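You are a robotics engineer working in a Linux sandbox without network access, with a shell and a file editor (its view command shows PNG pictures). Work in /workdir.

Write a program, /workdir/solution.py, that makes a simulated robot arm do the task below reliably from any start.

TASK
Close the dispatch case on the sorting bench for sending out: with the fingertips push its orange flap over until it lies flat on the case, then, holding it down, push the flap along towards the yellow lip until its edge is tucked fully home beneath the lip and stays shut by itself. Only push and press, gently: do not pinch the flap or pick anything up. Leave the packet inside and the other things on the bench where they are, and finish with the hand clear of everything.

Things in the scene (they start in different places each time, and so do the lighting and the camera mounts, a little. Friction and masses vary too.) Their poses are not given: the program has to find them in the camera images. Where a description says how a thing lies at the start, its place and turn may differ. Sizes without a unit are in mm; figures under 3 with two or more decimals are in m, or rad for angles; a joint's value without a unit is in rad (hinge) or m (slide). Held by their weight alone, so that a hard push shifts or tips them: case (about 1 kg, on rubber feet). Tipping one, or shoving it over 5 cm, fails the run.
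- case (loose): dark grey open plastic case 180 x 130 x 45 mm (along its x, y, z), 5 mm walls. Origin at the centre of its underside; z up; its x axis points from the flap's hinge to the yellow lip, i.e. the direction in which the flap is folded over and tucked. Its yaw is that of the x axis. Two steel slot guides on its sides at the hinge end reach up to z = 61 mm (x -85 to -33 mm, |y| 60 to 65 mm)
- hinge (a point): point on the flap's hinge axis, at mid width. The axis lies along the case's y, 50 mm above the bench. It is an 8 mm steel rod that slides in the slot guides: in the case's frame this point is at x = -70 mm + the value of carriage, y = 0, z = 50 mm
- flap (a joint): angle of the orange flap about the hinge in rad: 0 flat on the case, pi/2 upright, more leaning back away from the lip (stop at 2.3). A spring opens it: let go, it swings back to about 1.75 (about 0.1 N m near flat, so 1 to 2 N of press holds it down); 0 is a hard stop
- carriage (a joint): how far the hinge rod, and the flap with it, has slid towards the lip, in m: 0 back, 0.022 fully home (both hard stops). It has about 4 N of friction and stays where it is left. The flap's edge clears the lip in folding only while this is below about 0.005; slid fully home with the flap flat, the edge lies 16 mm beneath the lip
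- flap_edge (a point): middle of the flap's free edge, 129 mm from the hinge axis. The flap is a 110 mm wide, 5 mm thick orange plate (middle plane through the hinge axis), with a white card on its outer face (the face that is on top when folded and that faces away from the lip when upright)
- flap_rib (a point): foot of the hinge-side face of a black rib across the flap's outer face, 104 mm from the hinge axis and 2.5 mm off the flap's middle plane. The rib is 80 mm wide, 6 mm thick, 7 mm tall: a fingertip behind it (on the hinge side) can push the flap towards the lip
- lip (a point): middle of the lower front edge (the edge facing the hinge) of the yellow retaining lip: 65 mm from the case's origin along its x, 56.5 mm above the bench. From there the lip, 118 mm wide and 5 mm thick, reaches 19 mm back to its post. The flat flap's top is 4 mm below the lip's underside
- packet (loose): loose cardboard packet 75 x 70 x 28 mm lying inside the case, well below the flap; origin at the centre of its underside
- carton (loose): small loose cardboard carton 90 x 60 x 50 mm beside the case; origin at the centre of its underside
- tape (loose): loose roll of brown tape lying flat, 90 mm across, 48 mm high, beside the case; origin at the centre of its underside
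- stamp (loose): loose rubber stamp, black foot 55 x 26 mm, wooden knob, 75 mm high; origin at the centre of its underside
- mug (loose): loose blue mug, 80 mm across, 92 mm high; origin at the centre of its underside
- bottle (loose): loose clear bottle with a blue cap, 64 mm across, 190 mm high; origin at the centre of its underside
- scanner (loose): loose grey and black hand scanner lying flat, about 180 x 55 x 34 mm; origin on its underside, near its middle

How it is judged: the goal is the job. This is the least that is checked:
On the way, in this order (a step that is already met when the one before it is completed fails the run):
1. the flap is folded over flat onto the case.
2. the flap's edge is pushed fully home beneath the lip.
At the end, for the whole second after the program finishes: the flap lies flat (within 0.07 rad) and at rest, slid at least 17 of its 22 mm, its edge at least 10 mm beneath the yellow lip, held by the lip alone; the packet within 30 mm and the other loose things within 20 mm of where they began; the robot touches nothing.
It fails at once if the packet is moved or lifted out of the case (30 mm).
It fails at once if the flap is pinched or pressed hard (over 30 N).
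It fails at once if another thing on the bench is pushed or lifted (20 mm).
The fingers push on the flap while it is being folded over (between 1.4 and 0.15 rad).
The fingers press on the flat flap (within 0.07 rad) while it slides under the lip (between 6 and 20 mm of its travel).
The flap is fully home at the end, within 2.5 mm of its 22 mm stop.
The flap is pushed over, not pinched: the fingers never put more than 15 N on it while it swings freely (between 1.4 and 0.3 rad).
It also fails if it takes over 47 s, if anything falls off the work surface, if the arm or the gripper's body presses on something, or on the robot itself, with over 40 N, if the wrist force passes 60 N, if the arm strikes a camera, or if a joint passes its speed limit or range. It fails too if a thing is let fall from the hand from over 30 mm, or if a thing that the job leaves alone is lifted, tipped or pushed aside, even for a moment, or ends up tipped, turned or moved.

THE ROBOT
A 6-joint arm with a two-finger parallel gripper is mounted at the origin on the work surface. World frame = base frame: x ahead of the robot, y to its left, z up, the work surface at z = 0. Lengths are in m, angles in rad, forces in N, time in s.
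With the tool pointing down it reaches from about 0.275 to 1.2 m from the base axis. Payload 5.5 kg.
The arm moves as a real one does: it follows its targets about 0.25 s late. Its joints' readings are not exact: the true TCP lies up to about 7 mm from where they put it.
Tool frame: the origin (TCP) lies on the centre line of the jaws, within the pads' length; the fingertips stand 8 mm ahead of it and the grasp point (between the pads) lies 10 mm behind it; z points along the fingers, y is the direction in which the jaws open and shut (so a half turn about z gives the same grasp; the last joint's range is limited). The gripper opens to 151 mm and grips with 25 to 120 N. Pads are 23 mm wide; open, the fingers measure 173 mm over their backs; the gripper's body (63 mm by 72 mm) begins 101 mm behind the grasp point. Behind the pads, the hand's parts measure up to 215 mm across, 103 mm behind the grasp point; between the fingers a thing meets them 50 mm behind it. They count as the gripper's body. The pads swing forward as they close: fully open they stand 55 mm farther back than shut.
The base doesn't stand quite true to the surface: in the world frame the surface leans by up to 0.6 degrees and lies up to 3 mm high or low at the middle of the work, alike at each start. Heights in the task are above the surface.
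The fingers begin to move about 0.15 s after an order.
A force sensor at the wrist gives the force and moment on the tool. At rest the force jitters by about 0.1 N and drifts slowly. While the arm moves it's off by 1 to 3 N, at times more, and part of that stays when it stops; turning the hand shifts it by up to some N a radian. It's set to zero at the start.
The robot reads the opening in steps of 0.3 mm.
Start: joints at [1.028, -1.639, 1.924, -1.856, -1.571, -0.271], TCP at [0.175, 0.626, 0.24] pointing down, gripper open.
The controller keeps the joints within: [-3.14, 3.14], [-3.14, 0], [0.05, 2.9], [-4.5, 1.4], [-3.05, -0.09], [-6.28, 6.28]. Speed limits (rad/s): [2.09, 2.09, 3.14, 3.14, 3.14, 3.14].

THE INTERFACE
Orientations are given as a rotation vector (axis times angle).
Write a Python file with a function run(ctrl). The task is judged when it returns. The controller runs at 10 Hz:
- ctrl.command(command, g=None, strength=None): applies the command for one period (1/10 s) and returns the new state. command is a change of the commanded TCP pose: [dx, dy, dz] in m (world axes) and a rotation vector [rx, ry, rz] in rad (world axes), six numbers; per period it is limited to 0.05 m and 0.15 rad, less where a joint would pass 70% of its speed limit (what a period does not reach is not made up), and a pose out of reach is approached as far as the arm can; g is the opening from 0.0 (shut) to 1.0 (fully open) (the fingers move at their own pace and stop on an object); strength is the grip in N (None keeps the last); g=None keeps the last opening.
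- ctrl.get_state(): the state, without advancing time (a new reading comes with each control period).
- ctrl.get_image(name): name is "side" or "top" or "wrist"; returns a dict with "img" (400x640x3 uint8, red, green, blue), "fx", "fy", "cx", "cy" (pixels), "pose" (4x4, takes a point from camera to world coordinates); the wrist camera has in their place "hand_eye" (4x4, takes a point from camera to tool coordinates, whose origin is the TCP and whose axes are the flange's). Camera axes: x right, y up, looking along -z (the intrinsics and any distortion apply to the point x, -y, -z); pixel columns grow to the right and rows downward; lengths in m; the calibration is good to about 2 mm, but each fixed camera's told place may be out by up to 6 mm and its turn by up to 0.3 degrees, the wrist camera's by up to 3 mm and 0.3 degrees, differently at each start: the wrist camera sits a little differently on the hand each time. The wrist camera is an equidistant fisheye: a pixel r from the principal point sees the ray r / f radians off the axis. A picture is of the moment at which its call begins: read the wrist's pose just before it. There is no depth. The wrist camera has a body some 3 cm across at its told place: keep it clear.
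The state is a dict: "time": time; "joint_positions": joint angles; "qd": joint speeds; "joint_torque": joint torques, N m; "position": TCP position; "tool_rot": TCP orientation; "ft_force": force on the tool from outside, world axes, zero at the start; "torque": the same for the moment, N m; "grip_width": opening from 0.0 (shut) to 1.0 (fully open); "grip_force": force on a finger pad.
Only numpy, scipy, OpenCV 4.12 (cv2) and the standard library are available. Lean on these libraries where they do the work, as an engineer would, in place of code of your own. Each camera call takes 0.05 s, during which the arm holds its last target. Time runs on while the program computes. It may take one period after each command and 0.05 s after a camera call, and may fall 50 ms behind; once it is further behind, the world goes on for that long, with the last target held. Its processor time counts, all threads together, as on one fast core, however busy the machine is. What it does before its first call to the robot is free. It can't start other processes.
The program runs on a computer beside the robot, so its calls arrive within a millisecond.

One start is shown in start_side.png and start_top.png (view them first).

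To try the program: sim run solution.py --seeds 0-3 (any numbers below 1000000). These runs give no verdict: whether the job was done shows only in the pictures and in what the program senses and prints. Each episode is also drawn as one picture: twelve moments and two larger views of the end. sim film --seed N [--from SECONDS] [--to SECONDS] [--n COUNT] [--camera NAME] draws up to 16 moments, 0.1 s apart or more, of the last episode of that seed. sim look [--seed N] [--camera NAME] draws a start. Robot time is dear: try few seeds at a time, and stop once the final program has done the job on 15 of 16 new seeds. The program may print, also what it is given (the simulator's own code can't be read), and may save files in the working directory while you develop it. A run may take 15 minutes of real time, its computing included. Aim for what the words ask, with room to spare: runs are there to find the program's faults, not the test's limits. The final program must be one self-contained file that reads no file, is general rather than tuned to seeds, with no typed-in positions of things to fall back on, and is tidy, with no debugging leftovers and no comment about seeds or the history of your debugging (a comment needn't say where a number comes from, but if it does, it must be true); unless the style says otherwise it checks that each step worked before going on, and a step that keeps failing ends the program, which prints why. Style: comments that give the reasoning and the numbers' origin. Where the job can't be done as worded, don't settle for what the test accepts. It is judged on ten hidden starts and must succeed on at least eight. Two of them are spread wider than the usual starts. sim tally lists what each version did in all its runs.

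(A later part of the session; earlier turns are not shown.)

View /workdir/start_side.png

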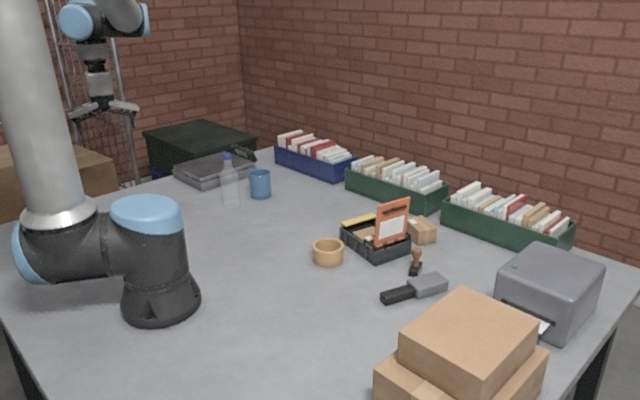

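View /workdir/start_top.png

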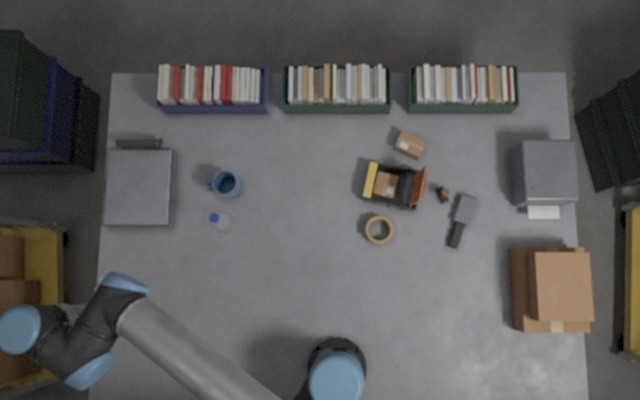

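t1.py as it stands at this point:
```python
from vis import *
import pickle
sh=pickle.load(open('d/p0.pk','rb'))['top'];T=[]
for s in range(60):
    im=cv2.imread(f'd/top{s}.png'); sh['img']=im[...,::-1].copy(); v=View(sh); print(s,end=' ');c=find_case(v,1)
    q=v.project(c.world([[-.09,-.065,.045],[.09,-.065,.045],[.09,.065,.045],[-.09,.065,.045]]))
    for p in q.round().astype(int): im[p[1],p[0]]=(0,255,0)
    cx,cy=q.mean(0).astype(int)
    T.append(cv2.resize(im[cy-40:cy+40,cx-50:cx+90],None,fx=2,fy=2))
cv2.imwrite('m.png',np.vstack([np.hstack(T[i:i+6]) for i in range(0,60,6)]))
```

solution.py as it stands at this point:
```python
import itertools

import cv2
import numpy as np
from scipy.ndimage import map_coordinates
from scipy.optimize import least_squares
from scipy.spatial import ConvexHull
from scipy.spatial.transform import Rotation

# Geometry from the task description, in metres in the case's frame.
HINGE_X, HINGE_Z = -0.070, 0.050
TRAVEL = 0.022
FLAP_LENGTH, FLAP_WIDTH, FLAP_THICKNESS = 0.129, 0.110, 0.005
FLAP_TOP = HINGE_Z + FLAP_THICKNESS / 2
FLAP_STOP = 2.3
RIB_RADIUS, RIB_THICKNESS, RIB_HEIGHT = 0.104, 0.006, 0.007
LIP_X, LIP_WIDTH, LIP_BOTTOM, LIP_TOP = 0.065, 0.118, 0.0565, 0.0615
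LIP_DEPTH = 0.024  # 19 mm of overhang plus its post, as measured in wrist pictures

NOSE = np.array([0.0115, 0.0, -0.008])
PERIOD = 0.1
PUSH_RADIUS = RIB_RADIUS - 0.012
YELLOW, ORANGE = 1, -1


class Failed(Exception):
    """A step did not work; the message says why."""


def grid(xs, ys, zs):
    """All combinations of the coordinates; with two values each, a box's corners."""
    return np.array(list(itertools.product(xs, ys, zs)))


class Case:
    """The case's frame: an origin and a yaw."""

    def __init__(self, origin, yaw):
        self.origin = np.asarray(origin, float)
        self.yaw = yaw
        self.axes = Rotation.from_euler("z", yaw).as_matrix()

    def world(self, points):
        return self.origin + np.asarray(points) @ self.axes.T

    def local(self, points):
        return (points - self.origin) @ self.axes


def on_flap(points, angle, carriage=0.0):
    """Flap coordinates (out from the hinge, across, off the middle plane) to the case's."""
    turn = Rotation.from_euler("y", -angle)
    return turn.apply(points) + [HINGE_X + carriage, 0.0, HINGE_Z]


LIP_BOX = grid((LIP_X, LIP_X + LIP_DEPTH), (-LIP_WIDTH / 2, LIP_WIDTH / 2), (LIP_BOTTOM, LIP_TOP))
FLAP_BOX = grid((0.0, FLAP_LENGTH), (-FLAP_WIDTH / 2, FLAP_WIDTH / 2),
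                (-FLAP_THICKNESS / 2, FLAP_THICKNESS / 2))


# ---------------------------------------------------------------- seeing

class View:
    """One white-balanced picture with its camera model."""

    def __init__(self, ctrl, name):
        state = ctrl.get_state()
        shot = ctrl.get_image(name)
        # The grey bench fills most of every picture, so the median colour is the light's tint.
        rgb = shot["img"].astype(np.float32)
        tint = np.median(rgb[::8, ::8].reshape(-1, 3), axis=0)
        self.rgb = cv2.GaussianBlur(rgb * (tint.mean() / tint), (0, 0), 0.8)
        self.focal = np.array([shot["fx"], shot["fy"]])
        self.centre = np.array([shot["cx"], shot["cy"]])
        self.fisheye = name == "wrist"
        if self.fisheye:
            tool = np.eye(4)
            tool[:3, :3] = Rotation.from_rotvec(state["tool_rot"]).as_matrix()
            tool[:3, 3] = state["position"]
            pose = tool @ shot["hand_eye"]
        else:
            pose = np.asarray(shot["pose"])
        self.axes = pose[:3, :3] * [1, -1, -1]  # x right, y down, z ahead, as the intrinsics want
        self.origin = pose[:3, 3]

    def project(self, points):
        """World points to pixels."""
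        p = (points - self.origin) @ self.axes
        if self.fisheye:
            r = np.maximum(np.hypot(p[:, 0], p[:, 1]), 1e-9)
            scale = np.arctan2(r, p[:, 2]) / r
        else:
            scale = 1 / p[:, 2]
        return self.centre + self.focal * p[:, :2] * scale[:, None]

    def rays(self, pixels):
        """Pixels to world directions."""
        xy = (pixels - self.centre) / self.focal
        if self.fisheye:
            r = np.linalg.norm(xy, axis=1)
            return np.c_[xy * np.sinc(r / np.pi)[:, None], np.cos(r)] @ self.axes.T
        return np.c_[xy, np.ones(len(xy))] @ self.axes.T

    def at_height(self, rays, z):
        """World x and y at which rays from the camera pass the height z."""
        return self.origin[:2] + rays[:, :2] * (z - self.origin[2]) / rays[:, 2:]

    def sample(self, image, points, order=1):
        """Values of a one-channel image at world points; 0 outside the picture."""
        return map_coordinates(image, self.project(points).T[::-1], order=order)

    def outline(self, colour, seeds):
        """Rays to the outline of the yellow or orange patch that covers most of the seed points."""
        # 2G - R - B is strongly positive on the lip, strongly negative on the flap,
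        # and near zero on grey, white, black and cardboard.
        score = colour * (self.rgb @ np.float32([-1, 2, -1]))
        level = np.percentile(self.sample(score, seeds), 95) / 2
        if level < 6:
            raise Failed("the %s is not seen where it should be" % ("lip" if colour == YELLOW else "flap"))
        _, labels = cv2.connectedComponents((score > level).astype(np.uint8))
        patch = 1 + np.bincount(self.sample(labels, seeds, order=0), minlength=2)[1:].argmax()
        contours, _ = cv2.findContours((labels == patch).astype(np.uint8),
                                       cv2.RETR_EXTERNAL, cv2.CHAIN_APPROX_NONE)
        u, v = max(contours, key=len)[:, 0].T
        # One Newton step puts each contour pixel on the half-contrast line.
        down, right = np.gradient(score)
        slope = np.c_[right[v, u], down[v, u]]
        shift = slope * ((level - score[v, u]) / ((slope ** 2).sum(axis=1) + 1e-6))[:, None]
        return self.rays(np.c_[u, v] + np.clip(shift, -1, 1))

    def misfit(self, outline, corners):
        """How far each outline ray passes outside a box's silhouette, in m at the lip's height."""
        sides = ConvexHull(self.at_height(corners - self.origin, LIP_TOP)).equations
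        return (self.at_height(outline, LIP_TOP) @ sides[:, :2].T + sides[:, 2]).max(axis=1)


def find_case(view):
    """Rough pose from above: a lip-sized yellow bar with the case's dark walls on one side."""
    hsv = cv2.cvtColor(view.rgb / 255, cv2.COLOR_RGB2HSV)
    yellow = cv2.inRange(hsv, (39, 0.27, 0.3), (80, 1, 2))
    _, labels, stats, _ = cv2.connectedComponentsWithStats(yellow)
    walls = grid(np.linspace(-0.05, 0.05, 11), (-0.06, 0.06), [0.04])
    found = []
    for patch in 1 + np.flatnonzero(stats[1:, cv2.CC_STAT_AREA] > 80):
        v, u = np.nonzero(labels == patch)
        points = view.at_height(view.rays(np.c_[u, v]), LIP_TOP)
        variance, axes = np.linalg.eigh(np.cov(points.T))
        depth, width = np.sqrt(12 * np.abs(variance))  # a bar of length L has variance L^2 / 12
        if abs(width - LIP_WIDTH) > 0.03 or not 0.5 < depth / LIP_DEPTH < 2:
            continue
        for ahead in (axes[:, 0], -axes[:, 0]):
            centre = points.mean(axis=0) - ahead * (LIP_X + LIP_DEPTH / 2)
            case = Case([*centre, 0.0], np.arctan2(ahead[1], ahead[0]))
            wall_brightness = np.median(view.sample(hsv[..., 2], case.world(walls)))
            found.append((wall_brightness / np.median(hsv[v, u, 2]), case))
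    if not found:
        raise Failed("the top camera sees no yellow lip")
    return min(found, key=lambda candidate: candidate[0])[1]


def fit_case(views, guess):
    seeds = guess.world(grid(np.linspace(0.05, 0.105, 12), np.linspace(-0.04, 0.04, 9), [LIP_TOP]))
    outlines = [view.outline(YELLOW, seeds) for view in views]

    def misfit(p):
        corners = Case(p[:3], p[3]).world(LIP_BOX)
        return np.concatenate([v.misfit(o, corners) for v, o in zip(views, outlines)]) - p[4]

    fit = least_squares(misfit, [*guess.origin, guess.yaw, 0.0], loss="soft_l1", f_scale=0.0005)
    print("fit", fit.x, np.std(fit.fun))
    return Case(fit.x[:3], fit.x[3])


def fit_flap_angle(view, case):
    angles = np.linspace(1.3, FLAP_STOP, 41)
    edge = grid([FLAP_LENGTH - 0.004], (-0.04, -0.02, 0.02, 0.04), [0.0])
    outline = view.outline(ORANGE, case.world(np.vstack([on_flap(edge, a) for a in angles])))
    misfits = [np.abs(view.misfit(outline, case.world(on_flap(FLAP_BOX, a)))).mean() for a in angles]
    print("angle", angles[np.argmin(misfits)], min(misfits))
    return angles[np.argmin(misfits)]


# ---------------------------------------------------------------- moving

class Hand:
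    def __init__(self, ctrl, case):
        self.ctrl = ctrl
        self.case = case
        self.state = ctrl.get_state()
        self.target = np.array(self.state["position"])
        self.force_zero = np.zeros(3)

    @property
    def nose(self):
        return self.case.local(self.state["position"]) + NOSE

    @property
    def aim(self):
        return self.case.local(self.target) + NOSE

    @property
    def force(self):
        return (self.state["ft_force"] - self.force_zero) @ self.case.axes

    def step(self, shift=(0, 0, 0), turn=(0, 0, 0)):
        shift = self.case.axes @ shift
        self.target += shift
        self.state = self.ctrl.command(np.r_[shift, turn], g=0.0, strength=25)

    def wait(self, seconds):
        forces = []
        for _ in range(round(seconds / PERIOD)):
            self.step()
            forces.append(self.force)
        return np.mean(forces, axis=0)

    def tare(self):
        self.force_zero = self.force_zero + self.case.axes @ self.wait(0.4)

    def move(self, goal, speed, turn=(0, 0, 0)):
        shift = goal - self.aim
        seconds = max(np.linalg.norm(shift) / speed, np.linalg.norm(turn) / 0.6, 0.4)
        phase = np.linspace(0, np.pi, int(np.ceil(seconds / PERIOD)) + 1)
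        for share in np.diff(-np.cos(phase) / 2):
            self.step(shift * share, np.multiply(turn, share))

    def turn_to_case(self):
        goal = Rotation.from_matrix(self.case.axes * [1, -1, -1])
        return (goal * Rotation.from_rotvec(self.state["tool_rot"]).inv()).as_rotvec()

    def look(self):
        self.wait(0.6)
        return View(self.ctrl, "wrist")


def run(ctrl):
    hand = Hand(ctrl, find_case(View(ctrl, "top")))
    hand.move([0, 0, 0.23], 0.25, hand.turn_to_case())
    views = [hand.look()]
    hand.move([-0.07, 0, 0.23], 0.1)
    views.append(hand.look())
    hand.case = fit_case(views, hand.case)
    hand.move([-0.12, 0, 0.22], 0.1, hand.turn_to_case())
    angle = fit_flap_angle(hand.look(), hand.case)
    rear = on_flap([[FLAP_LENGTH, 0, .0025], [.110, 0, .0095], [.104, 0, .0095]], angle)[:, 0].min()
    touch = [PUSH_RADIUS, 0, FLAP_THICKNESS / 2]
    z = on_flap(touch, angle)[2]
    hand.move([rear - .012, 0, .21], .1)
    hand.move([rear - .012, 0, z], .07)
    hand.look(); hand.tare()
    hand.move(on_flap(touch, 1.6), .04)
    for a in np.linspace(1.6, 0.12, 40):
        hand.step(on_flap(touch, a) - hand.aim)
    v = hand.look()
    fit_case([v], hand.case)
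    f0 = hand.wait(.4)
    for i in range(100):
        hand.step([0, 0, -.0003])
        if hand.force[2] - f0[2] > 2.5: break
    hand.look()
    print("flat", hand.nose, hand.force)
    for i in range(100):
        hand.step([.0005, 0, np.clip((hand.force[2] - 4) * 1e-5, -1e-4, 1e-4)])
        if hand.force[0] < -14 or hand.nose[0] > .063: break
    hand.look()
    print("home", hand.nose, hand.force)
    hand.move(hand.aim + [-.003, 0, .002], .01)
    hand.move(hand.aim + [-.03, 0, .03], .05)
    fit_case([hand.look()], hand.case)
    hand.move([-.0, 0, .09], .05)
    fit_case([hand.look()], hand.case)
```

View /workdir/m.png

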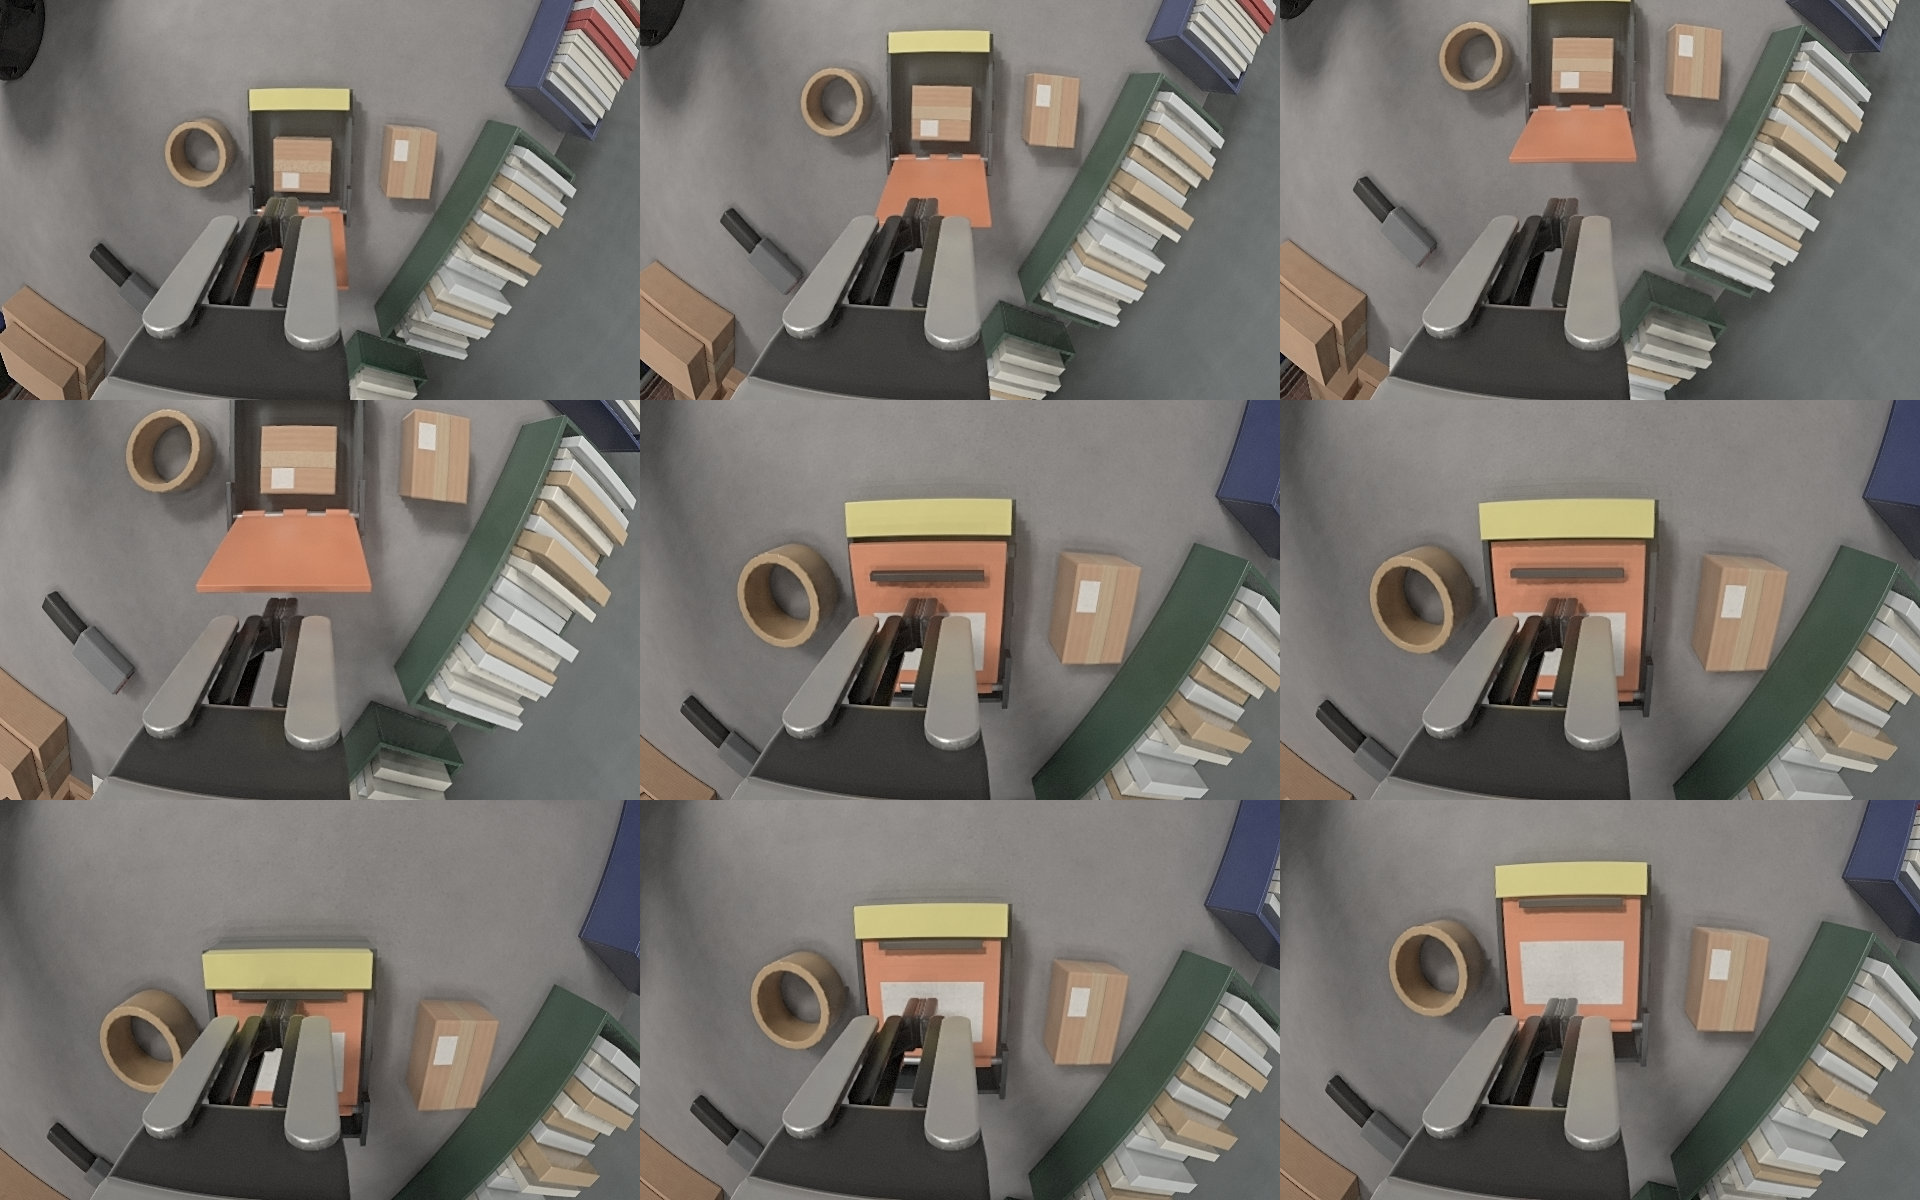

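```bash
cd /workdir; sed -i 's/^LIP_DEPTH = .*/LIP_DEPTH = 0.025/' solution.py
for s in $(seq 60 219); do f=$(sim look --seed $s --camera top | awk '{print $2}'); mv $f d/top$s.png; done
cat > t3.py <<'E'
from solution import *
import pickle
np.set_printoptions(precision=3,suppress=True,linewidth=200)
class C:
    def __init__(s,st,im): s.st=st;s.im=im
    def get_state(s): return s.st
    def get_image(s,n): return s.im
if __name__=='__main__':
  sh=pickle.load(open('d/p0.pk','rb'))['top'];R=[]
  for s in range(220):
    sh['img']=cv2.imread(f'd/top{s}.png')[...,::-1].copy(); v=View(C(None,sh),'top'); c=find_case(v)
    hsv=cv2.cvtColor(v.rgb/255,cv2.COLOR_RGB2HSV); m=cv2.inRange(hsv,(220,.4,.4),(245,1,2)); m[:125]=0;m[:,:150]=0
    vv,u=np.nonzero(m); p=v.at_height(v.rays(np.array([[np.median(u),np.median(vv)]])),.19)[0]
    b=c.local(np.r_[p,0]); R.append([s,*c.origin[:2],np.degrees(c.yaw),*b[:2],np.hypot(b[0]+.14,b[1])])
  R=np.array(R); print(R.min(0),R.max(0)); print(R[np.argsort(R[:,-1])[:8]])
  L,I,o,y=pickle.load(open('d/r_650182.pk','rb')); c=Case(o,y)
  for n,st,im in I[5:]:
    v=View(C(st,im),n); c=fit_case([v],c); xs=np.arange(.026,.066,.001); ys=np.r_[-36:-21:2,22:37:2]/1e3
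    print(v.sample(v.rgb@np.float32([1,-2,1]),c.world(grid(xs,ys,[.0595]))).reshape(len(xs),-1).mean(1).round().astype(int))
E
python3 t3.py
```

```text
[ 0.    -0.152 -0.214 11.153    nan    nan    nan] [219.      0.647   0.948 119.263     nan     nan     nan]
[[142.      0.538  -0.144 115.644  -0.229   0.034   0.096]
 [168.      0.563  -0.164 107.328  -0.225   0.052   0.1  ]
 [114.      0.464  -0.182 101.964  -0.242  -0.046   0.112]
 [185.      0.557  -0.157 116.989  -0.239   0.069   0.12 ]
 [187.      0.543  -0.123  77.184  -0.221  -0.094   0.124]
 [ 27.      0.607  -0.175  78.917  -0.246  -0.067   0.125]
 [120.      0.544  -0.176  99.695  -0.251  -0.074   0.134]
 [160.      0.599  -0.081  96.12   -0.292   0.008   0.152]]
fit [0.624 0.001 0.008 2.018 0.   ] 0.00010569910166114153
[ 24  22  19  16  13   8   5   2   2   2   4   7  11  15  19  22  24  26  26  27  27  27  27  27  27  27  27  27  27  26  26  25  22  17   9   1  -5 -13 -23 -35 -44]
fit [0.624 0.001 0.008 2.017 0.   ] 0.00010954185711093296
[ 27  27  27  27  26  25  23  21  19  16  12   7   3   0   0   2   5  10  16  20  22  23  24  25  25  25  25  24  24  24  24  23  21  18  14  10   3  -8 -23 -39 -50]
fit [0.62  0.008 0.005 2.017 0.001] 0.000199152899705813
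[-11 -11 -11 -11 -10  -9  -9  -8  -8  -7  -6  -5  -4  -2   0   4   9  15  21  25  27  28  27  27  26  23  20  15   9   4   0  -2  -3  -4  -4  -6 -12 -22 -34 -44 -50]
fit [0.62  0.008 0.008 2.017 0.   ] 0.00016591960575914922
[ -1   2   8  16  22  26  28  29  29  29  29  28  28  28  28  28  28  28  28  28  27  27  26  25  23  20  17  14  11   6   2  -1  -3  -4  -4  -5  -8 -14 -24 -36 -46]
fit [0.62  0.007 0.009 2.017 0.   ] 0.00013660624464660514
[  0   5  12  19  24  27  28  28  28  28  28  28  28  27  27  27  27  27  27  27  26  26  25  23  20  17  14  11   8   5   1  -1  -3  -4  -3  -2  -3  -7 -18 -32 -44]
numpy/_core/fromnumeric.py:3860: RuntimeWarning: Mean of empty slice.
  return _methods._mean(a, axis=axis, dtype=dtype,
numpy/_core/_methods.py:144: RuntimeWarning: invalid value encountered in scalar divide
  ret = ret.dtype.type(ret / rcount)
```

```bash
cd /workdir; cat > t4.py <<'E'
from t3 import *
L,I,o,y=pickle.load(open('d/r_650182.pk','rb')); c=Case(o,y);T=[]
for n,st,im in I[6:]:
    v=View(C(st,im),n); c=fit_case([v],c); xs=np.arange(.026,.072,.001); ys=np.r_[-36:-21:2,22:37:2]/1e3
    print(v.sample(im['img'][...,0].astype(float),c.world(grid(xs,ys,[.0595]))).reshape(len(xs),-1).mean(1).round().astype(int))
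    xs=np.arange(0,.1,.00015);ys=np.arange(-.065,.065,.00015)
    uv=v.project(c.world(grid(xs,ys,[.0595]))).reshape(len(xs),len(ys),2).astype(np.float32)
    r=cv2.remap(im['img'][...,::-1].copy(),uv,None,cv2.INTER_CUBIC)
    for x in (34,40,56,62,65,90): r[int(x/.15),::12]=(255,0,0)
    T.append(r)
cv2.imwrite('m.png',np.vstack([np.hstack(T[:2]),np.hstack(T[2:])]))
E
python3 t4.py
```

View /workdir/m.png

```text
fit [0.624 0.001 0.008 2.017 0.   ] 0.00010954208673523758
[192 192 192 194 191 185 164 139 136 134 119 102  97  94  94  98 103 106 148 168 167 172 184 192 196 192 190 190 190 190 189 191 189 160 137 126 119  82  79 175 209 205 203 204 203 203]
fit [0.62  0.008 0.005 2.017 0.001] 0.00019915289968064248
[108 111 114 114 116 121 125 128 132 135 138 141 145 147 150 154 162 175 178 179 180 181 181 177 173 166 150 113  91  81  84  84  82  81  84  86  63 120 185 200 197 196 196 196 196 196]
fit [0.62  0.008 0.008 2.017 0.   ] 0.00016591960574907592
[195 202 212 184 186 194 196 197 198 197 196 196 196 196 195 194 194 195 196 196 195 195 196 193 177 149 130 129 125 109 103 101  99  98 103 106  86  69  84 175 205 204 203 203 203 203]
fit [0.62  0.007 0.009 2.017 0.   ] 0.00013660624462337304
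[203 212 199 189 195 199 201 201 201 201 201 199 199 198 198 199 197 196 197 197 196 195 195 194 170 138 119 116 113 104 101 103 101  99 102 114 110  95 102 174 210 209 206 205 205 205]
```

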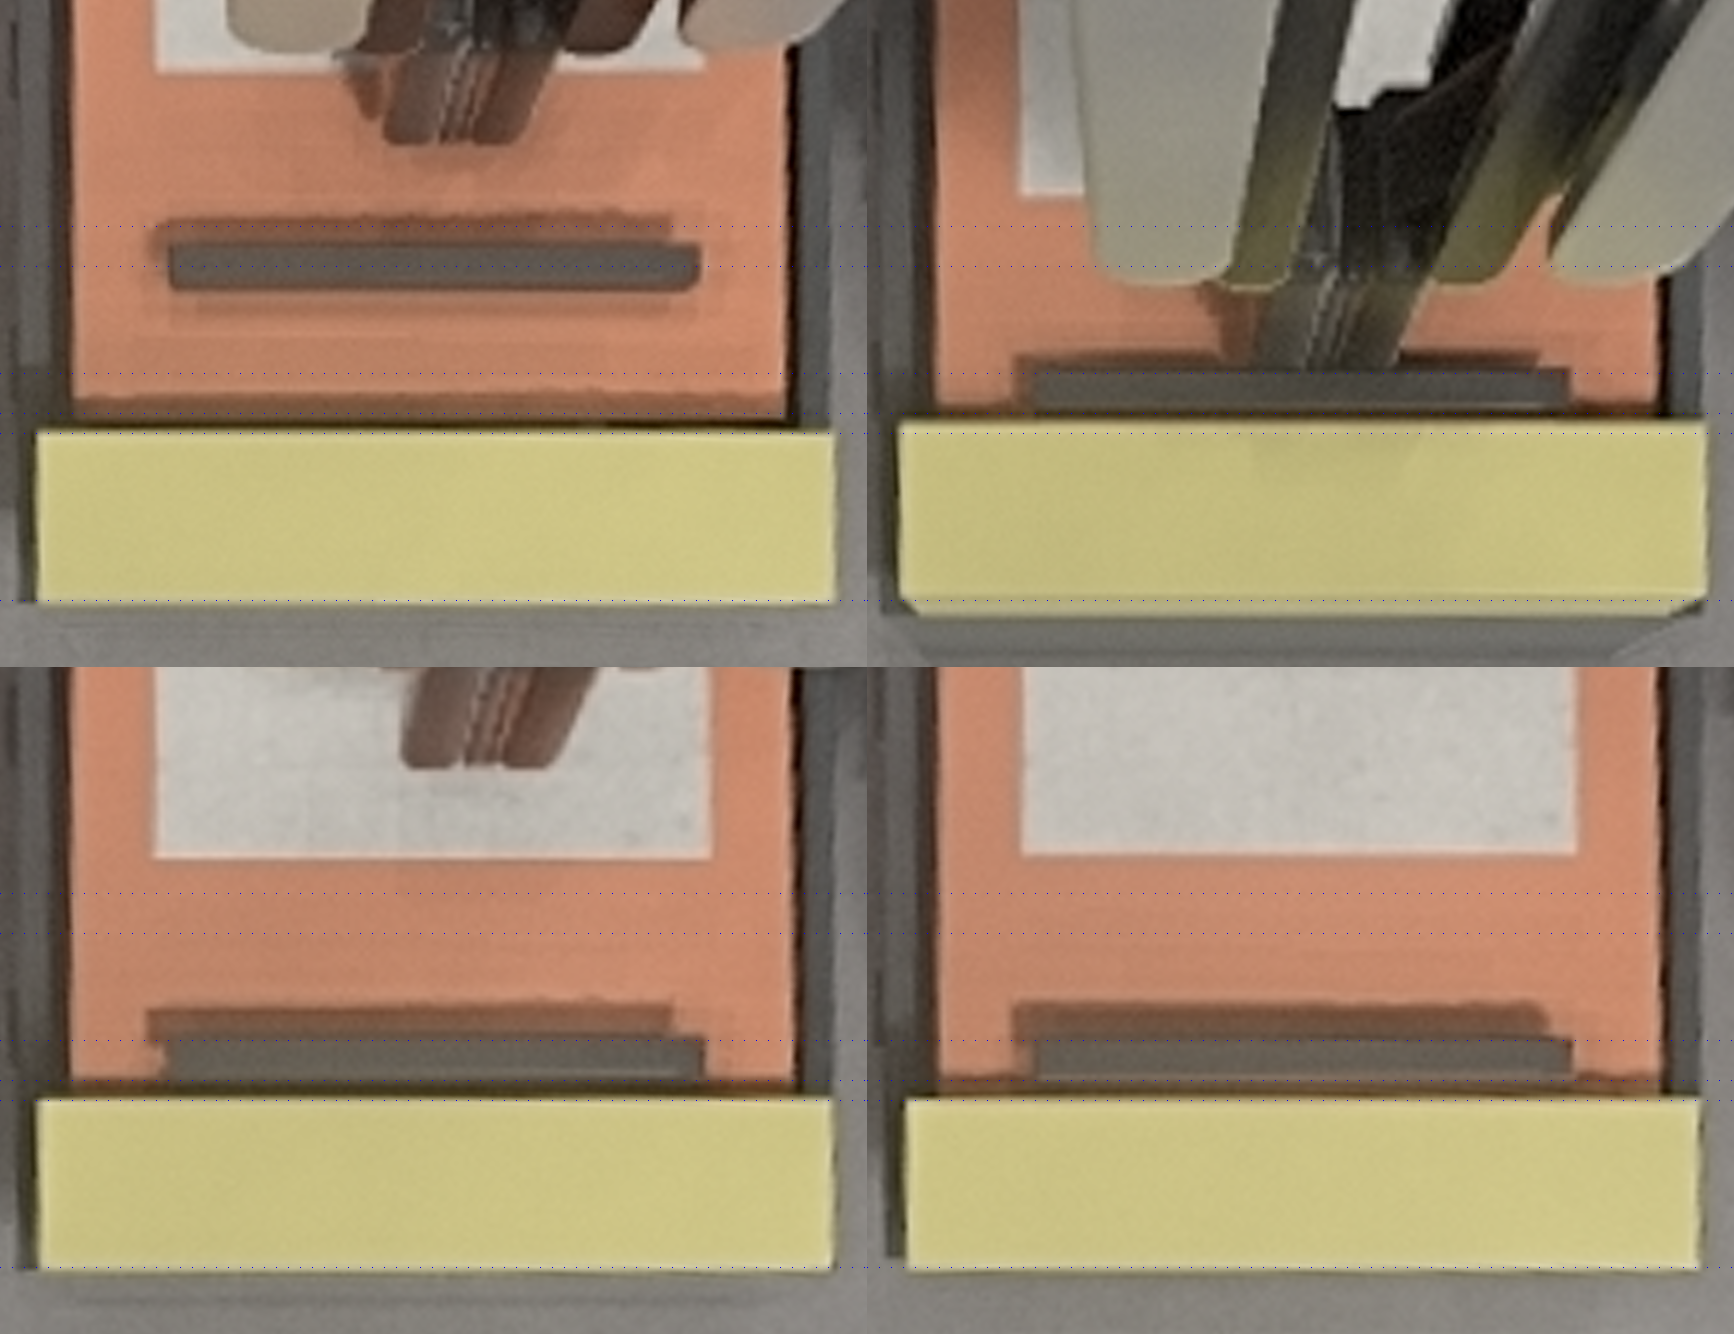

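```bash
cd /workdir; cat > t4.py <<'E'
from t3 import *
L,I,o,y=pickle.load(open('d/r_650182.pk','rb')); c=Case(o,y);T=[]
for n,st,im in I[2:5]:
    v=View(C(st,im),n)
    xs=np.arange(-.1,-.02,.0002);ys=np.arange(-.07,.07,.0002)
    uv=v.project(c.world(grid(xs,ys,[.05]))).reshape(len(xs),len(ys),2).astype(np.float32)
    r=cv2.remap(im['img'][...,::-1].copy(),uv,None,cv2.INTER_CUBIC)
    for x in (26,30,34): r[int(x/.2),::8]=(255,0,0)
    T.append(r)
cv2.imwrite('m.png',np.vstack(T))
for n,st,im in I[6:]:
    v=View(C(st,im),n); c=fit_case([v],c); xs=np.arange(.030,.066,.001); ys=np.r_[-36:-21:2,22:37:2]/1e3
    P=np.array([v.sample(v.rgb[...,k],c.world(grid(xs,ys,[.0595]))).reshape(len(xs),-1).mean(1) for k in range(3)])
    print((100*(P[0]-P[1])/P[0]).round().astype(int))
print((xs*1e3).round().astype(int))
E
python3 t4.py
```

View /workdir/m.png

```text
fit [0.624 0.001 0.008 2.017 0.   ] 0.00010954208673523758
[26 26 28 29 28 25 21 15  8  4  3  6 13 21 22 24 27 27 27 26 26 26 27 27 27 27 26 26 25 26 27 25 21 20  9  0]
fit [0.62  0.008 0.005 2.017 0.001] 0.00019915289968064248
[ 5  7  8  9 10 10 11 12 12 13 15 18 21 23 26 28 28 28 28 28 28 27 27 28 26 19 10  4  2  2  4  8 12  8  3  2]
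fit [0.62  0.008 0.008 2.017 0.   ] 0.00016591960574907592
[22 25 27 27 27 27 27 27 27 27 27 27 27 27 27 27 27 27 26 25 26 27 28 25 21 17 11  6  3  2  2  3  7 10  6  2]
fit [0.62  0.007 0.009 2.017 0.   ] 0.00013660624462337304
[24 26 26 27 27 27 27 27 27 27 27 27 27 27 27 27 27 27 26 25 25 27 27 24 21 17 11  6  4  3  4  7 11 15 12  5]
[30 31 32 33 34 35 36 37 38 39 40 41 42 43 44 45 46 47 48 49 50 51 52 53 54 55 56 57 58 59 60 61 62 63 64 65]
```

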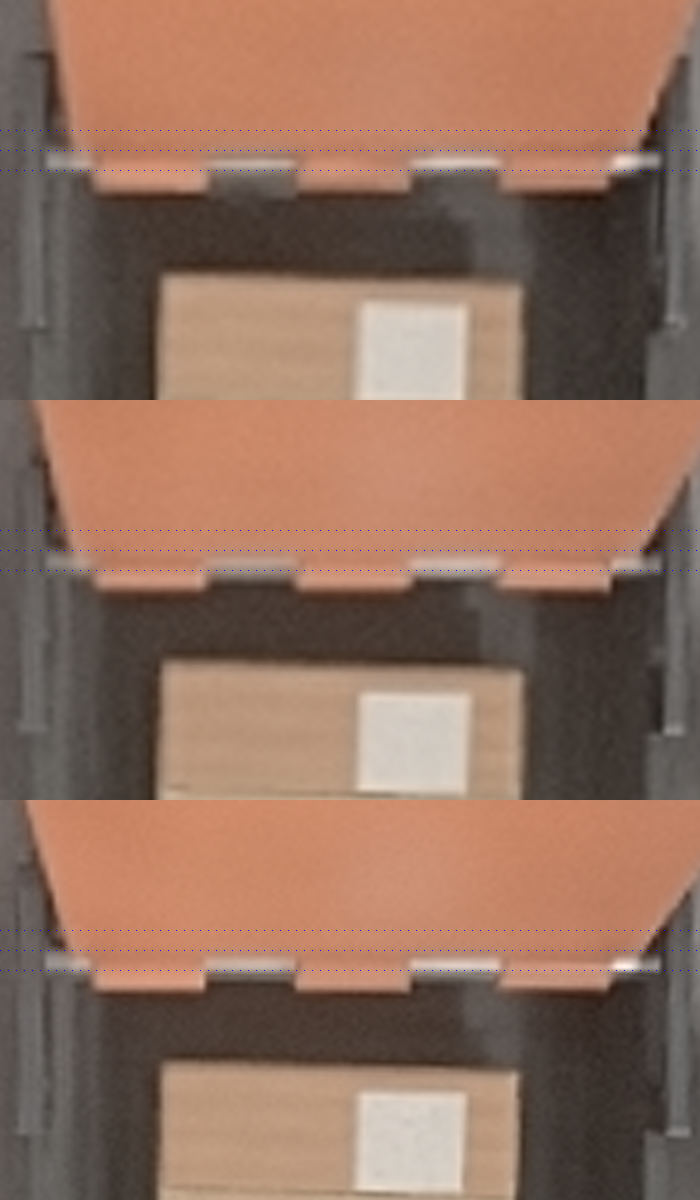

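```bash
cd /workdir; python3 - <<'E'
s=open('solution.py').read()
head='''"""Close the dispatch case: fold its flap over and tuck it under the lip.

The gripper stays shut and points straight down, so it is only ever a blunt pusher. Its x axis
is kept along the case's, which puts the wrist camera on the lip's side of the fingers.

1. The top camera finds the case roughly. The wrist camera then measures it relative to the
   hand, so that the arm's own position error largely cancels.
2. The fingertips go down behind the flap and follow its arc, just below the rib.
3. They creep down until the wrist feels the flap's hard stop.
4. Pressing, they push the flap home. The whole case slides at little more force than the
   carriage needs, so the end of travel is judged by eye (rib against lip), not by force.
5. The hand lifts off and checks that the flap has stayed home.

Lengths are in m, angles in rad, forces in N.
"""
'''
a=s.index('LIP_DEPTH ='); b=s.index('class Failed')
s=head+s[:a]+'''LIP_DEPTH = 0.025  # with its post, the lip runs to the case's end at x = 90 mm

PERIOD = 0.1
# The "nose" is the fingertips' leading edge, which does the pushing: half a pad's width
# (23 mm) ahead of the TCP and 8 mm below it.
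NOSE = np.array([0.0115, 0.0, -0.008])
# Where it pushes, in flap coordinates. Far from the hinge the spring takes about 1 N, too little
# to shift the carriage (4 N) early; 14 mm short of the rib allows for the camera's errors.
PUSH_POINT = np.array([RIB_RADIUS - 0.014, 0.0, FLAP_THICKNESS / 2])
SAFE_HEIGHT = 0.23   # 40 mm over the bottle, the tallest loose thing
NEARLY_FLAT = 0.14   # the flap's edge is still above the lip's top, which it passes at 0.11
TOUCH = 2.5          # a hard contact: well above the wrist sensor's noise while creeping
BLOCKED = 9.0        # above the sensor's error in motion plus the spring, below the 15 N allowed
MAX_PUSH = 12.0      # three times the carriage's friction
# Press for each stroke of the slide. Pressing adds grip both at the fingertips and under the
# case's feet, so a stroke that falls short is followed by a firmer one; the limit is 30 N.
PRESSES = (6.0, 8.0, 10.0, 12.0)
OVERTRAVEL = 0.0012     # covers the arm's give (measured: 0.5 mm at 5 N) and the camera's error
HOME_TOLERANCE = 0.0012  # half of the 2.5 mm allowed
YELLOW, ORANGE = 1, -1  # sign of the colour score in View.outline


'''+s[b:]
a=s.index('LIP_BOX ='); b=s.index('# ------')
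s=s[:a]+'''# Corners of the coloured parts. The lip's yellow post reaches down to the case's rim.
LIP_CORNERS = np.vstack([
    grid([LIP_X], (-LIP_WIDTH / 2, LIP_WIDTH / 2), (LIP_BOTTOM, LIP_TOP)),
    grid([LIP_X + LIP_DEPTH], (-LIP_WIDTH / 2, LIP_WIDTH / 2), (RIM_Z, LIP_TOP))])
FLAP_CORNERS = grid((0.0, FLAP_LENGTH), (-FLAP_WIDTH / 2, FLAP_WIDTH / 2),
                    (-FLAP_THICKNESS / 2, FLAP_THICKNESS / 2))
# The angles at which the open flap is looked for, and points near its edge at each of them.
OPEN_ANGLES = np.linspace(1.3, FLAP_STOP, 41)
OPEN_EDGES = np.vstack([
    on_flap(grid([FLAP_LENGTH - 0.004], (-0.04, -0.02, 0.02, 0.04), [0.0]), angle)
    for angle in OPEN_ANGLES])


'''+s[b:]
s=s.replace("HINGE_X, HINGE_Z = -0.070, 0.050\n","RIM_Z = 0.045\nHINGE_X, HINGE_Z = -0.070, 0.050\n")
s=s.replace('''        # 2G - R - B is strongly positive on the lip, strongly negative on the flap,
        # and near zero on grey, white, black and cardboard.
        score = colour * (self.rgb @ np.float32([-1, 2, -1]))
''','''        score = colour * self.colour
''').replace('''        self.focal =''','''        # 2G - R - B is strongly positive on the lip, strongly negative on the flap,
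        # and near zero on grey, white, black and cardboard.
        self.colour = self.rgb @ np.float32([-1, 2, -1])
        self.focal =''').replace('''        if level < 6:
            raise Failed("the %s is not seen where it should be" % ("lip" if colour == YELLOW else "flap"))
''','''        if level < 4:
            part = "lip" if colour == YELLOW else "flap"
            raise Failed(f"the wrist camera does not see the {part} where it should be")
''').replace("outside a box's silhouette, in m at the lip's height","outside the corners' silhouette, at the lip's height")
s=s[:s.index('def find_case')]+'''def find_case(view):
    """Rough pose from above: a lip-sized yellow bar with dark walls and a flap on one side."""
    hsv = cv2.cvtColor(view.rgb / 255, cv2.COLOR_RGB2HSV)
    yellow = cv2.inRange(hsv, (39, 0.27, 0.3), (80, 1, 2))  # hue in degrees; cardboard is redder
    _, labels, stats, _ = cv2.connectedComponentsWithStats(yellow)
    walls = grid(np.linspace(-0.05, 0.05, 11), (-0.06, 0.06), [0.04])
    found = []
    for patch in 1 + np.flatnonzero(stats[1:, cv2.CC_STAT_AREA] > 80):
        v, u = np.nonzero(labels == patch)
        points = view.at_height(view.rays(np.c_[u, v]), LIP_TOP)
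        variance, axes = np.linalg.eigh(np.cov(points.T))
        depth, width = np.sqrt(12 * np.abs(variance))  # a bar of length L has variance L^2 / 12
        if abs(width - LIP_WIDTH) > 0.03 or not 0.5 < depth / LIP_DEPTH < 2:
            continue
        for ahead in (axes[:, 0], -axes[:, 0]):
            centre = points.mean(axis=0) - ahead * (LIP_X + LIP_DEPTH / 2)
            case = Case([*centre, 0.0], np.arctan2(ahead[1], ahead[0]))
            # Both clues are scaled by the lip's own look, so the lighting drops out.
            wall = np.median(view.sample(hsv[..., 2], case.world(walls)))
            flap = -view.sample(view.colour, case.world(OPEN_EDGES)).min()
            likeness = flap / np.median(view.colour[v, u]) - wall / np.median(hsv[v, u, 2])
            found.append((likeness, case))
    if not found:
        raise Failed("the top camera sees no yellow lip")
    return max(found, key=lambda candidate: candidate[0])[1]


def fit_case(view, guess):
    """Fine pose: fit the lip's silhouette in a wrist picture. Its known size gives the height."""
    seeds = grid(np.linspace(0.05, 0.105, 12), np.linspace(-0.04, 0.04, 9), [LIP_TOP])
    outline = view.outline(YELLOW, guess.world(seeds))
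    # Colour bleeds outwards by about 1 mrad, a third of a pixel (measured from pairs of views).
    bleed = 0.001 * (view.origin[2] - LIP_TOP)

    def misfit(pose):
        return view.misfit(outline, Case(pose[:3], pose[3]).world(LIP_CORNERS)) - bleed

    fit = least_squares(misfit, [*guess.origin, guess.yaw], loss="soft_l1", f_scale=0.0005)
    # The errors of arm, bench and camera together put the bench well within 25 mm of z = 0.
    if np.abs(fit.fun).mean() > 0.0015 or abs(fit.x[2]) > 0.025:
        raise Failed("the yellow patch in the wrist picture does not have the lip's shape")
    return Case(fit.x[:3], fit.x[3])


def fit_open_angle(view, case):
    """The angle at which the open flap's silhouette best matches the orange patch."""
    outline = view.outline(ORANGE, case.world(OPEN_EDGES))
    misfits = [np.abs(view.misfit(outline, case.world(on_flap(FLAP_CORNERS, angle)))).mean()
               for angle in OPEN_ANGLES]
    if min(misfits) > 0.008:
        raise Failed("the orange patch in the wrist picture does not have the open flap's shape")
    return OPEN_ANGLES[np.argmin(misfits)]


def read_carriage(view, guess, angle=0.0):
    """The case's present pose, and the carriage's travel from where the folded flap's rib lies."""
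    case = fit_case(view, guess)
    # Scan the rib's upper hinge-side edge over its travel, to either side of the fingers.
    across = np.r_[-36:-21:2, 22:37:2] / 1000
    edge = on_flap(grid([RIB_RADIUS], across, [FLAP_THICKNESS / 2 + RIB_HEIGHT]), angle)
    travels = np.arange(-0.008, TRAVEL + 0.005, 0.0001)
    points = case.world((edge + travels[:, None, None] * [1, 0, 0]).reshape(-1, 3))
    red, green = (view.sample(view.rgb[..., c], points).reshape(len(travels), -1).mean(axis=1)
                  for c in (0, 1))
    # A ratio, so that the rib's shadow still counts as orange and only the black rib does not.
    redness = (red - green) / (red + 1)
    orange = redness > np.percentile(redness, 90) / 2
    ends = np.flatnonzero(orange[:-1] & ~orange[1:])
    # The true edge has clear orange just before it (3 mm); reflections on the fingers do not.
    ends = [i for i in ends if redness[max(i - 30, 0)] > max(0.7 * redness.max(), 0.1)]
    if not ends:
        raise Failed("the flap's rib is not where a folded flap would have it")
    return case, travels[ends[0]]


# ---------------------------------------------------------------- moving

class Hand:
    """The shut gripper, steered by its nose in the case's frame."""

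    def __init__(self, ctrl):
        self.ctrl = ctrl
        self.case = Case(np.zeros(3), 0.0)  # the world frame, until the case is found
        self.state = ctrl.get_state()
        self.target = np.array(self.state["position"])
        self.force_zero = np.zeros(3)

    @property
    def nose(self):
        """Where the nose is."""
        return self.case.local(self.state["position"]) + NOSE

    @property
    def aim(self):
        """Where the nose has been told to be; it follows about 0.25 s later."""
        return self.case.local(self.target) + NOSE

    @property
    def force(self):
        return (self.state["ft_force"] - self.force_zero) @ self.case.axes

    def step(self, shift=(0, 0, 0), turn=(0, 0, 0)):
        """One control period, with the fingers shut at their weakest grip."""
        shift = self.case.axes @ shift
        self.target += shift
        self.state = self.ctrl.command(np.r_[shift, turn], g=0.0, strength=25)

    def tare(self):
        """Zero the force here, since every move leaves some offset behind."""
        readings = []
        for _ in range(3):
            self.step()
            readings.append(self.state["ft_force"])
        self.force_zero = np.mean(readings, axis=0)

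    def follow(self, path, doing, turns=None):
        """Pass one point per period; on meeting anything firm, stop there and give up."""
        for i, point in enumerate(path):
            self.step(point - self.aim, np.zeros(3) if turns is None else turns[i])
            if doing and np.linalg.norm(self.force) > BLOCKED:
                self.step(self.nose - self.aim)
                raise Failed(f"the hand met an obstacle while {doing}")

    def move(self, goal, speed, doing=None, align=False):
        """Go straight at this mean speed, guarded by force if `doing` names the move."""
        turn = np.zeros(3)
        if align:
            downwards = Rotation.from_matrix(self.case.axes * [1, -1, -1])
            turn = (downwards * Rotation.from_rotvec(self.state["tool_rot"]).inv()).as_rotvec()
        shift = goal - self.aim
        # Turning at 0.6 rad/s stays far from the joints' speed limits, so no command is cut short.
        progress = ease(max(np.linalg.norm(shift) / speed, np.linalg.norm(turn) / 0.6))
        self.follow(self.aim + np.outer(progress[1:], shift), doing,
                    np.outer(np.diff(progress), turn))

    def rise(self, height, speed):
        """Straight up: any backward drift while still pressing would drag the flap out again."""
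        self.move([*self.aim[:2], max(height, self.aim[2])], speed)

    def press_correction(self, press):
        """This period's change of height that brings the downward press towards `press`."""
        if self.force[2] < TOUCH:
            return -0.0003  # at 3 mm/s the arm's lag overshoots a hard contact by about 5 N
        # The contact measures about 17 N/mm; a fifth of the error per period is stable with the lag.
        return np.clip(0.2 * (self.force[2] - press) / 17000, -0.0002, 0.0002)

    def measure(self, reader, *args):
        """Come to rest and apply a reader to a wrist picture, with up to three pictures."""
        for tries_left in (2, 1, 0):
            for _ in range(6):
                self.step()
            try:
                return reader(View(self.ctrl, "wrist"), self.case, *args)
            except Failed:
                if not tries_left:
                    raise


def ease(seconds):
    """Progress from 0 to 1, one value per period, starting and ending at rest."""
    periods = max(int(np.ceil(seconds / PERIOD)), 4)
    return (1 - np.cos(np.linspace(0, np.pi, periods + 1))) / 2


# ---------------------------------------------------------------- the job

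def locate(hand):
    """Find the case and hover over its open flap; returns the flap's angle."""
    hand.case = find_case(View(hand.ctrl, "top"))
    # From over the case's middle the camera looks straight down on the lip.
    hand.move([-0.01, 0.0, SAFE_HEIGHT], 0.25, align=True)
    hand.case = hand.measure(fit_case)
    # From 60 mm behind the hinge the fingers no longer hide the flap's edge.
    hand.move([HINGE_X - 0.06, 0.0, SAFE_HEIGHT], 0.12, align=True)
    return hand.measure(fit_open_angle)


def fold(hand, open_angle):
    """Go down behind the flap and push it over until it is nearly flat."""
    hand.tare()
    overhangs = [[FLAP_LENGTH, 0.0, FLAP_THICKNESS / 2],
                 [RIB_RADIUS + RIB_THICKNESS, 0.0, FLAP_THICKNESS / 2 + RIB_HEIGHT], PUSH_POINT]
    behind = on_flap(overhangs, open_angle)[:, 0].min() - 0.012  # over twice the camera's error
    hand.move([behind, 0.0, SAFE_HEIGHT - 0.02], 0.08)
    hand.move([behind, 0.0, on_flap(PUSH_POINT, open_angle)[2]], 0.06, "going down behind the flap")
    # Until the flap stands upright the arc is nearly level, so that part is a straight push.
    upright = min(open_angle, np.pi / 2)
    hand.move(on_flap(PUSH_POINT, upright), 0.04, "raising the flap")
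    angles = upright + (NEARLY_FLAT - upright) * ease(3.5)
    hand.follow([on_flap(PUSH_POINT, angle) for angle in angles], "folding the flap")
    # Finding the rib proves that the flap came along and that the fingertips are behind it.
    hand.case, _ = hand.measure(read_carriage, NEARLY_FLAT)


def press_flat(hand):
    """Creep down until the flap has been felt on its hard stop for half a second."""
    hand.tare()
    felt = 0
    while felt < 5:
        hand.step([0.0, 0.0, hand.press_correction(PRESSES[0])])
        felt = felt + 1 if hand.force[2] > TOUCH else 0
        if hand.nose[2] < FLAP_TOP - 0.008:
            raise Failed("no hard stop was felt where the flap should lie flat")
    # A flap whose edge has landed on top of the lip stops the nose nearly 10 mm too high.
    if hand.nose[2] > FLAP_TOP + 0.006:
        raise Failed("the flap stops short of flat: its edge may be resting on the lip")


def slide_home(hand):
    """Holding the flap down, push it along by the travel that the camera says is left."""
    hand.case, carriage = hand.measure(read_carriage)
    for press in PRESSES:
        # Friction carries the flap along; should the fingertips slip, the rib catches them.
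        stroke = TRAVEL - carriage + OVERTRAVEL
        for share in np.diff(ease(stroke / 0.007)):
            hand.step([stroke * share, 0.0, hand.press_correction(press)])
            if -hand.force[0] > MAX_PUSH:
                hand.step([hand.nose[0] - hand.aim[0], 0.0, 0.0])
                break
        hand.case, carriage = hand.measure(read_carriage)
        if carriage > TRAVEL - HOME_TOLERANCE:
            return
    raise Failed(f"the flap will not slide beyond {carriage * 1000:.1f} of its 22 mm")


def tuck(hand):
    """Press, slide and let go, once more if need be; returns the travel seen after letting go."""
    for _ in range(2):
        press_flat(hand)
        slide_home(hand)
        hand.rise(FLAP_TOP + 0.012, 0.015)  # the lip lets the flap rise by only 4 mm
        hand.case, carriage = hand.measure(read_carriage, HELD_ANGLE)
        if carriage > TRAVEL - HOME_TOLERANCE:
            return carriage
    raise Failed(f"once let go, the flap lies at only {carriage * 1000:.1f} of its 22 mm")


def run(ctrl):
    hand = Hand(ctrl)
    try:
        fold(hand, locate(hand))
        carriage = tuck(hand)
        print(f"Closed: the flap stays under the lip, seen at {carriage * 1000:.1f} of its 22 mm.")
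    except Failed as reason:
        print(f"Stopped: {reason}.")
    hand.rise(SAFE_HEIGHT, 0.15)
    for _ in range(5):  # let the arm catch up and come to rest
        hand.step()
'''
s=s.replace("TOUCH = 2.5 ","HELD_ANGLE = 0.03    # let go, the flap rises through the 4 mm gap until the lip holds it\nTOUCH = 2.5 ")
open('solution.py','w').write(s)
E
cat > t3.py <<'E'
from solution import *
import solution,pickle
np.set_printoptions(precision=4,suppress=True,linewidth=200)
class C:
    def __init__(s,st,im): s.st=st;s.im=im
    def get_state(s): return s.st
    def get_image(s,n): return s.im
if __name__=='__main__':
  sh=pickle.load(open('d/p0.pk','rb'))['top'];R=[];S=[]
  def mx(*a,**k):
    if k: S[:]=sorted([f[0] for f in a[0]])[-2:]
    return max(*a,**k)
  solution.max=mx
  for s in range(220):
    sh['img']=cv2.imread(f'd/top{s}.png')[...,::-1].copy(); v=View(C(None,sh),'top'); c=find_case(v)
    R.append([s,*c.origin[:2],np.degrees(c.yaw),*S,S[1]-S[0]])
  R=np.array(R); print(R.min(0),R.max(0)); print(R[np.argsort(R[:,-1])[:5]])
  L,I,o,y=pickle.load(open('d/r_650182.pk','rb')); V=[View(C(st,im),n) for n,st,im in I]
  c=fit_case(V[1],find_case(V[0])); print(c.origin,fit_open_angle(V[3],c))
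  for v,a in zip(V[5:],(.12,0,0,.03,.03)):
    c,k=read_carriage(v,c,a); print(c.origin,k)
E
python3 t3.py
```

```text
[   0.        0.4099   -0.2143 -115.9609   -0.8913   -0.0188    0.0152] [219.       0.6467   0.3126 119.263    1.0775   1.4997   1.762 ]
[[   7.        0.557     0.2976 -107.0565    0.0145    0.0297    0.0152]
 [ 172.        0.5611    0.0013   80.4279   -0.        0.0493    0.0493]
 [  10.        0.5269   -0.0968   72.4698   -0.        0.0665    0.0665]
 [  19.        0.5138    0.3126 -115.9609    1.0775    1.1475    0.07  ]
 [  11.        0.5245    0.076    64.702     0.2218    0.2963    0.0746]]
[0.6233 0.0005 0.0109] 1.825
[0.6236 0.0005 0.0078] 0.0029999999999999333
[0.6237 0.0006 0.008 ] 0.003399999999999931
[0.6204 0.0071 0.0065] 0.022599999999999815
[0.6204 0.0073 0.0079] 0.022599999999999815
[0.6203 0.0075 0.0084] 0.022099999999999818
```

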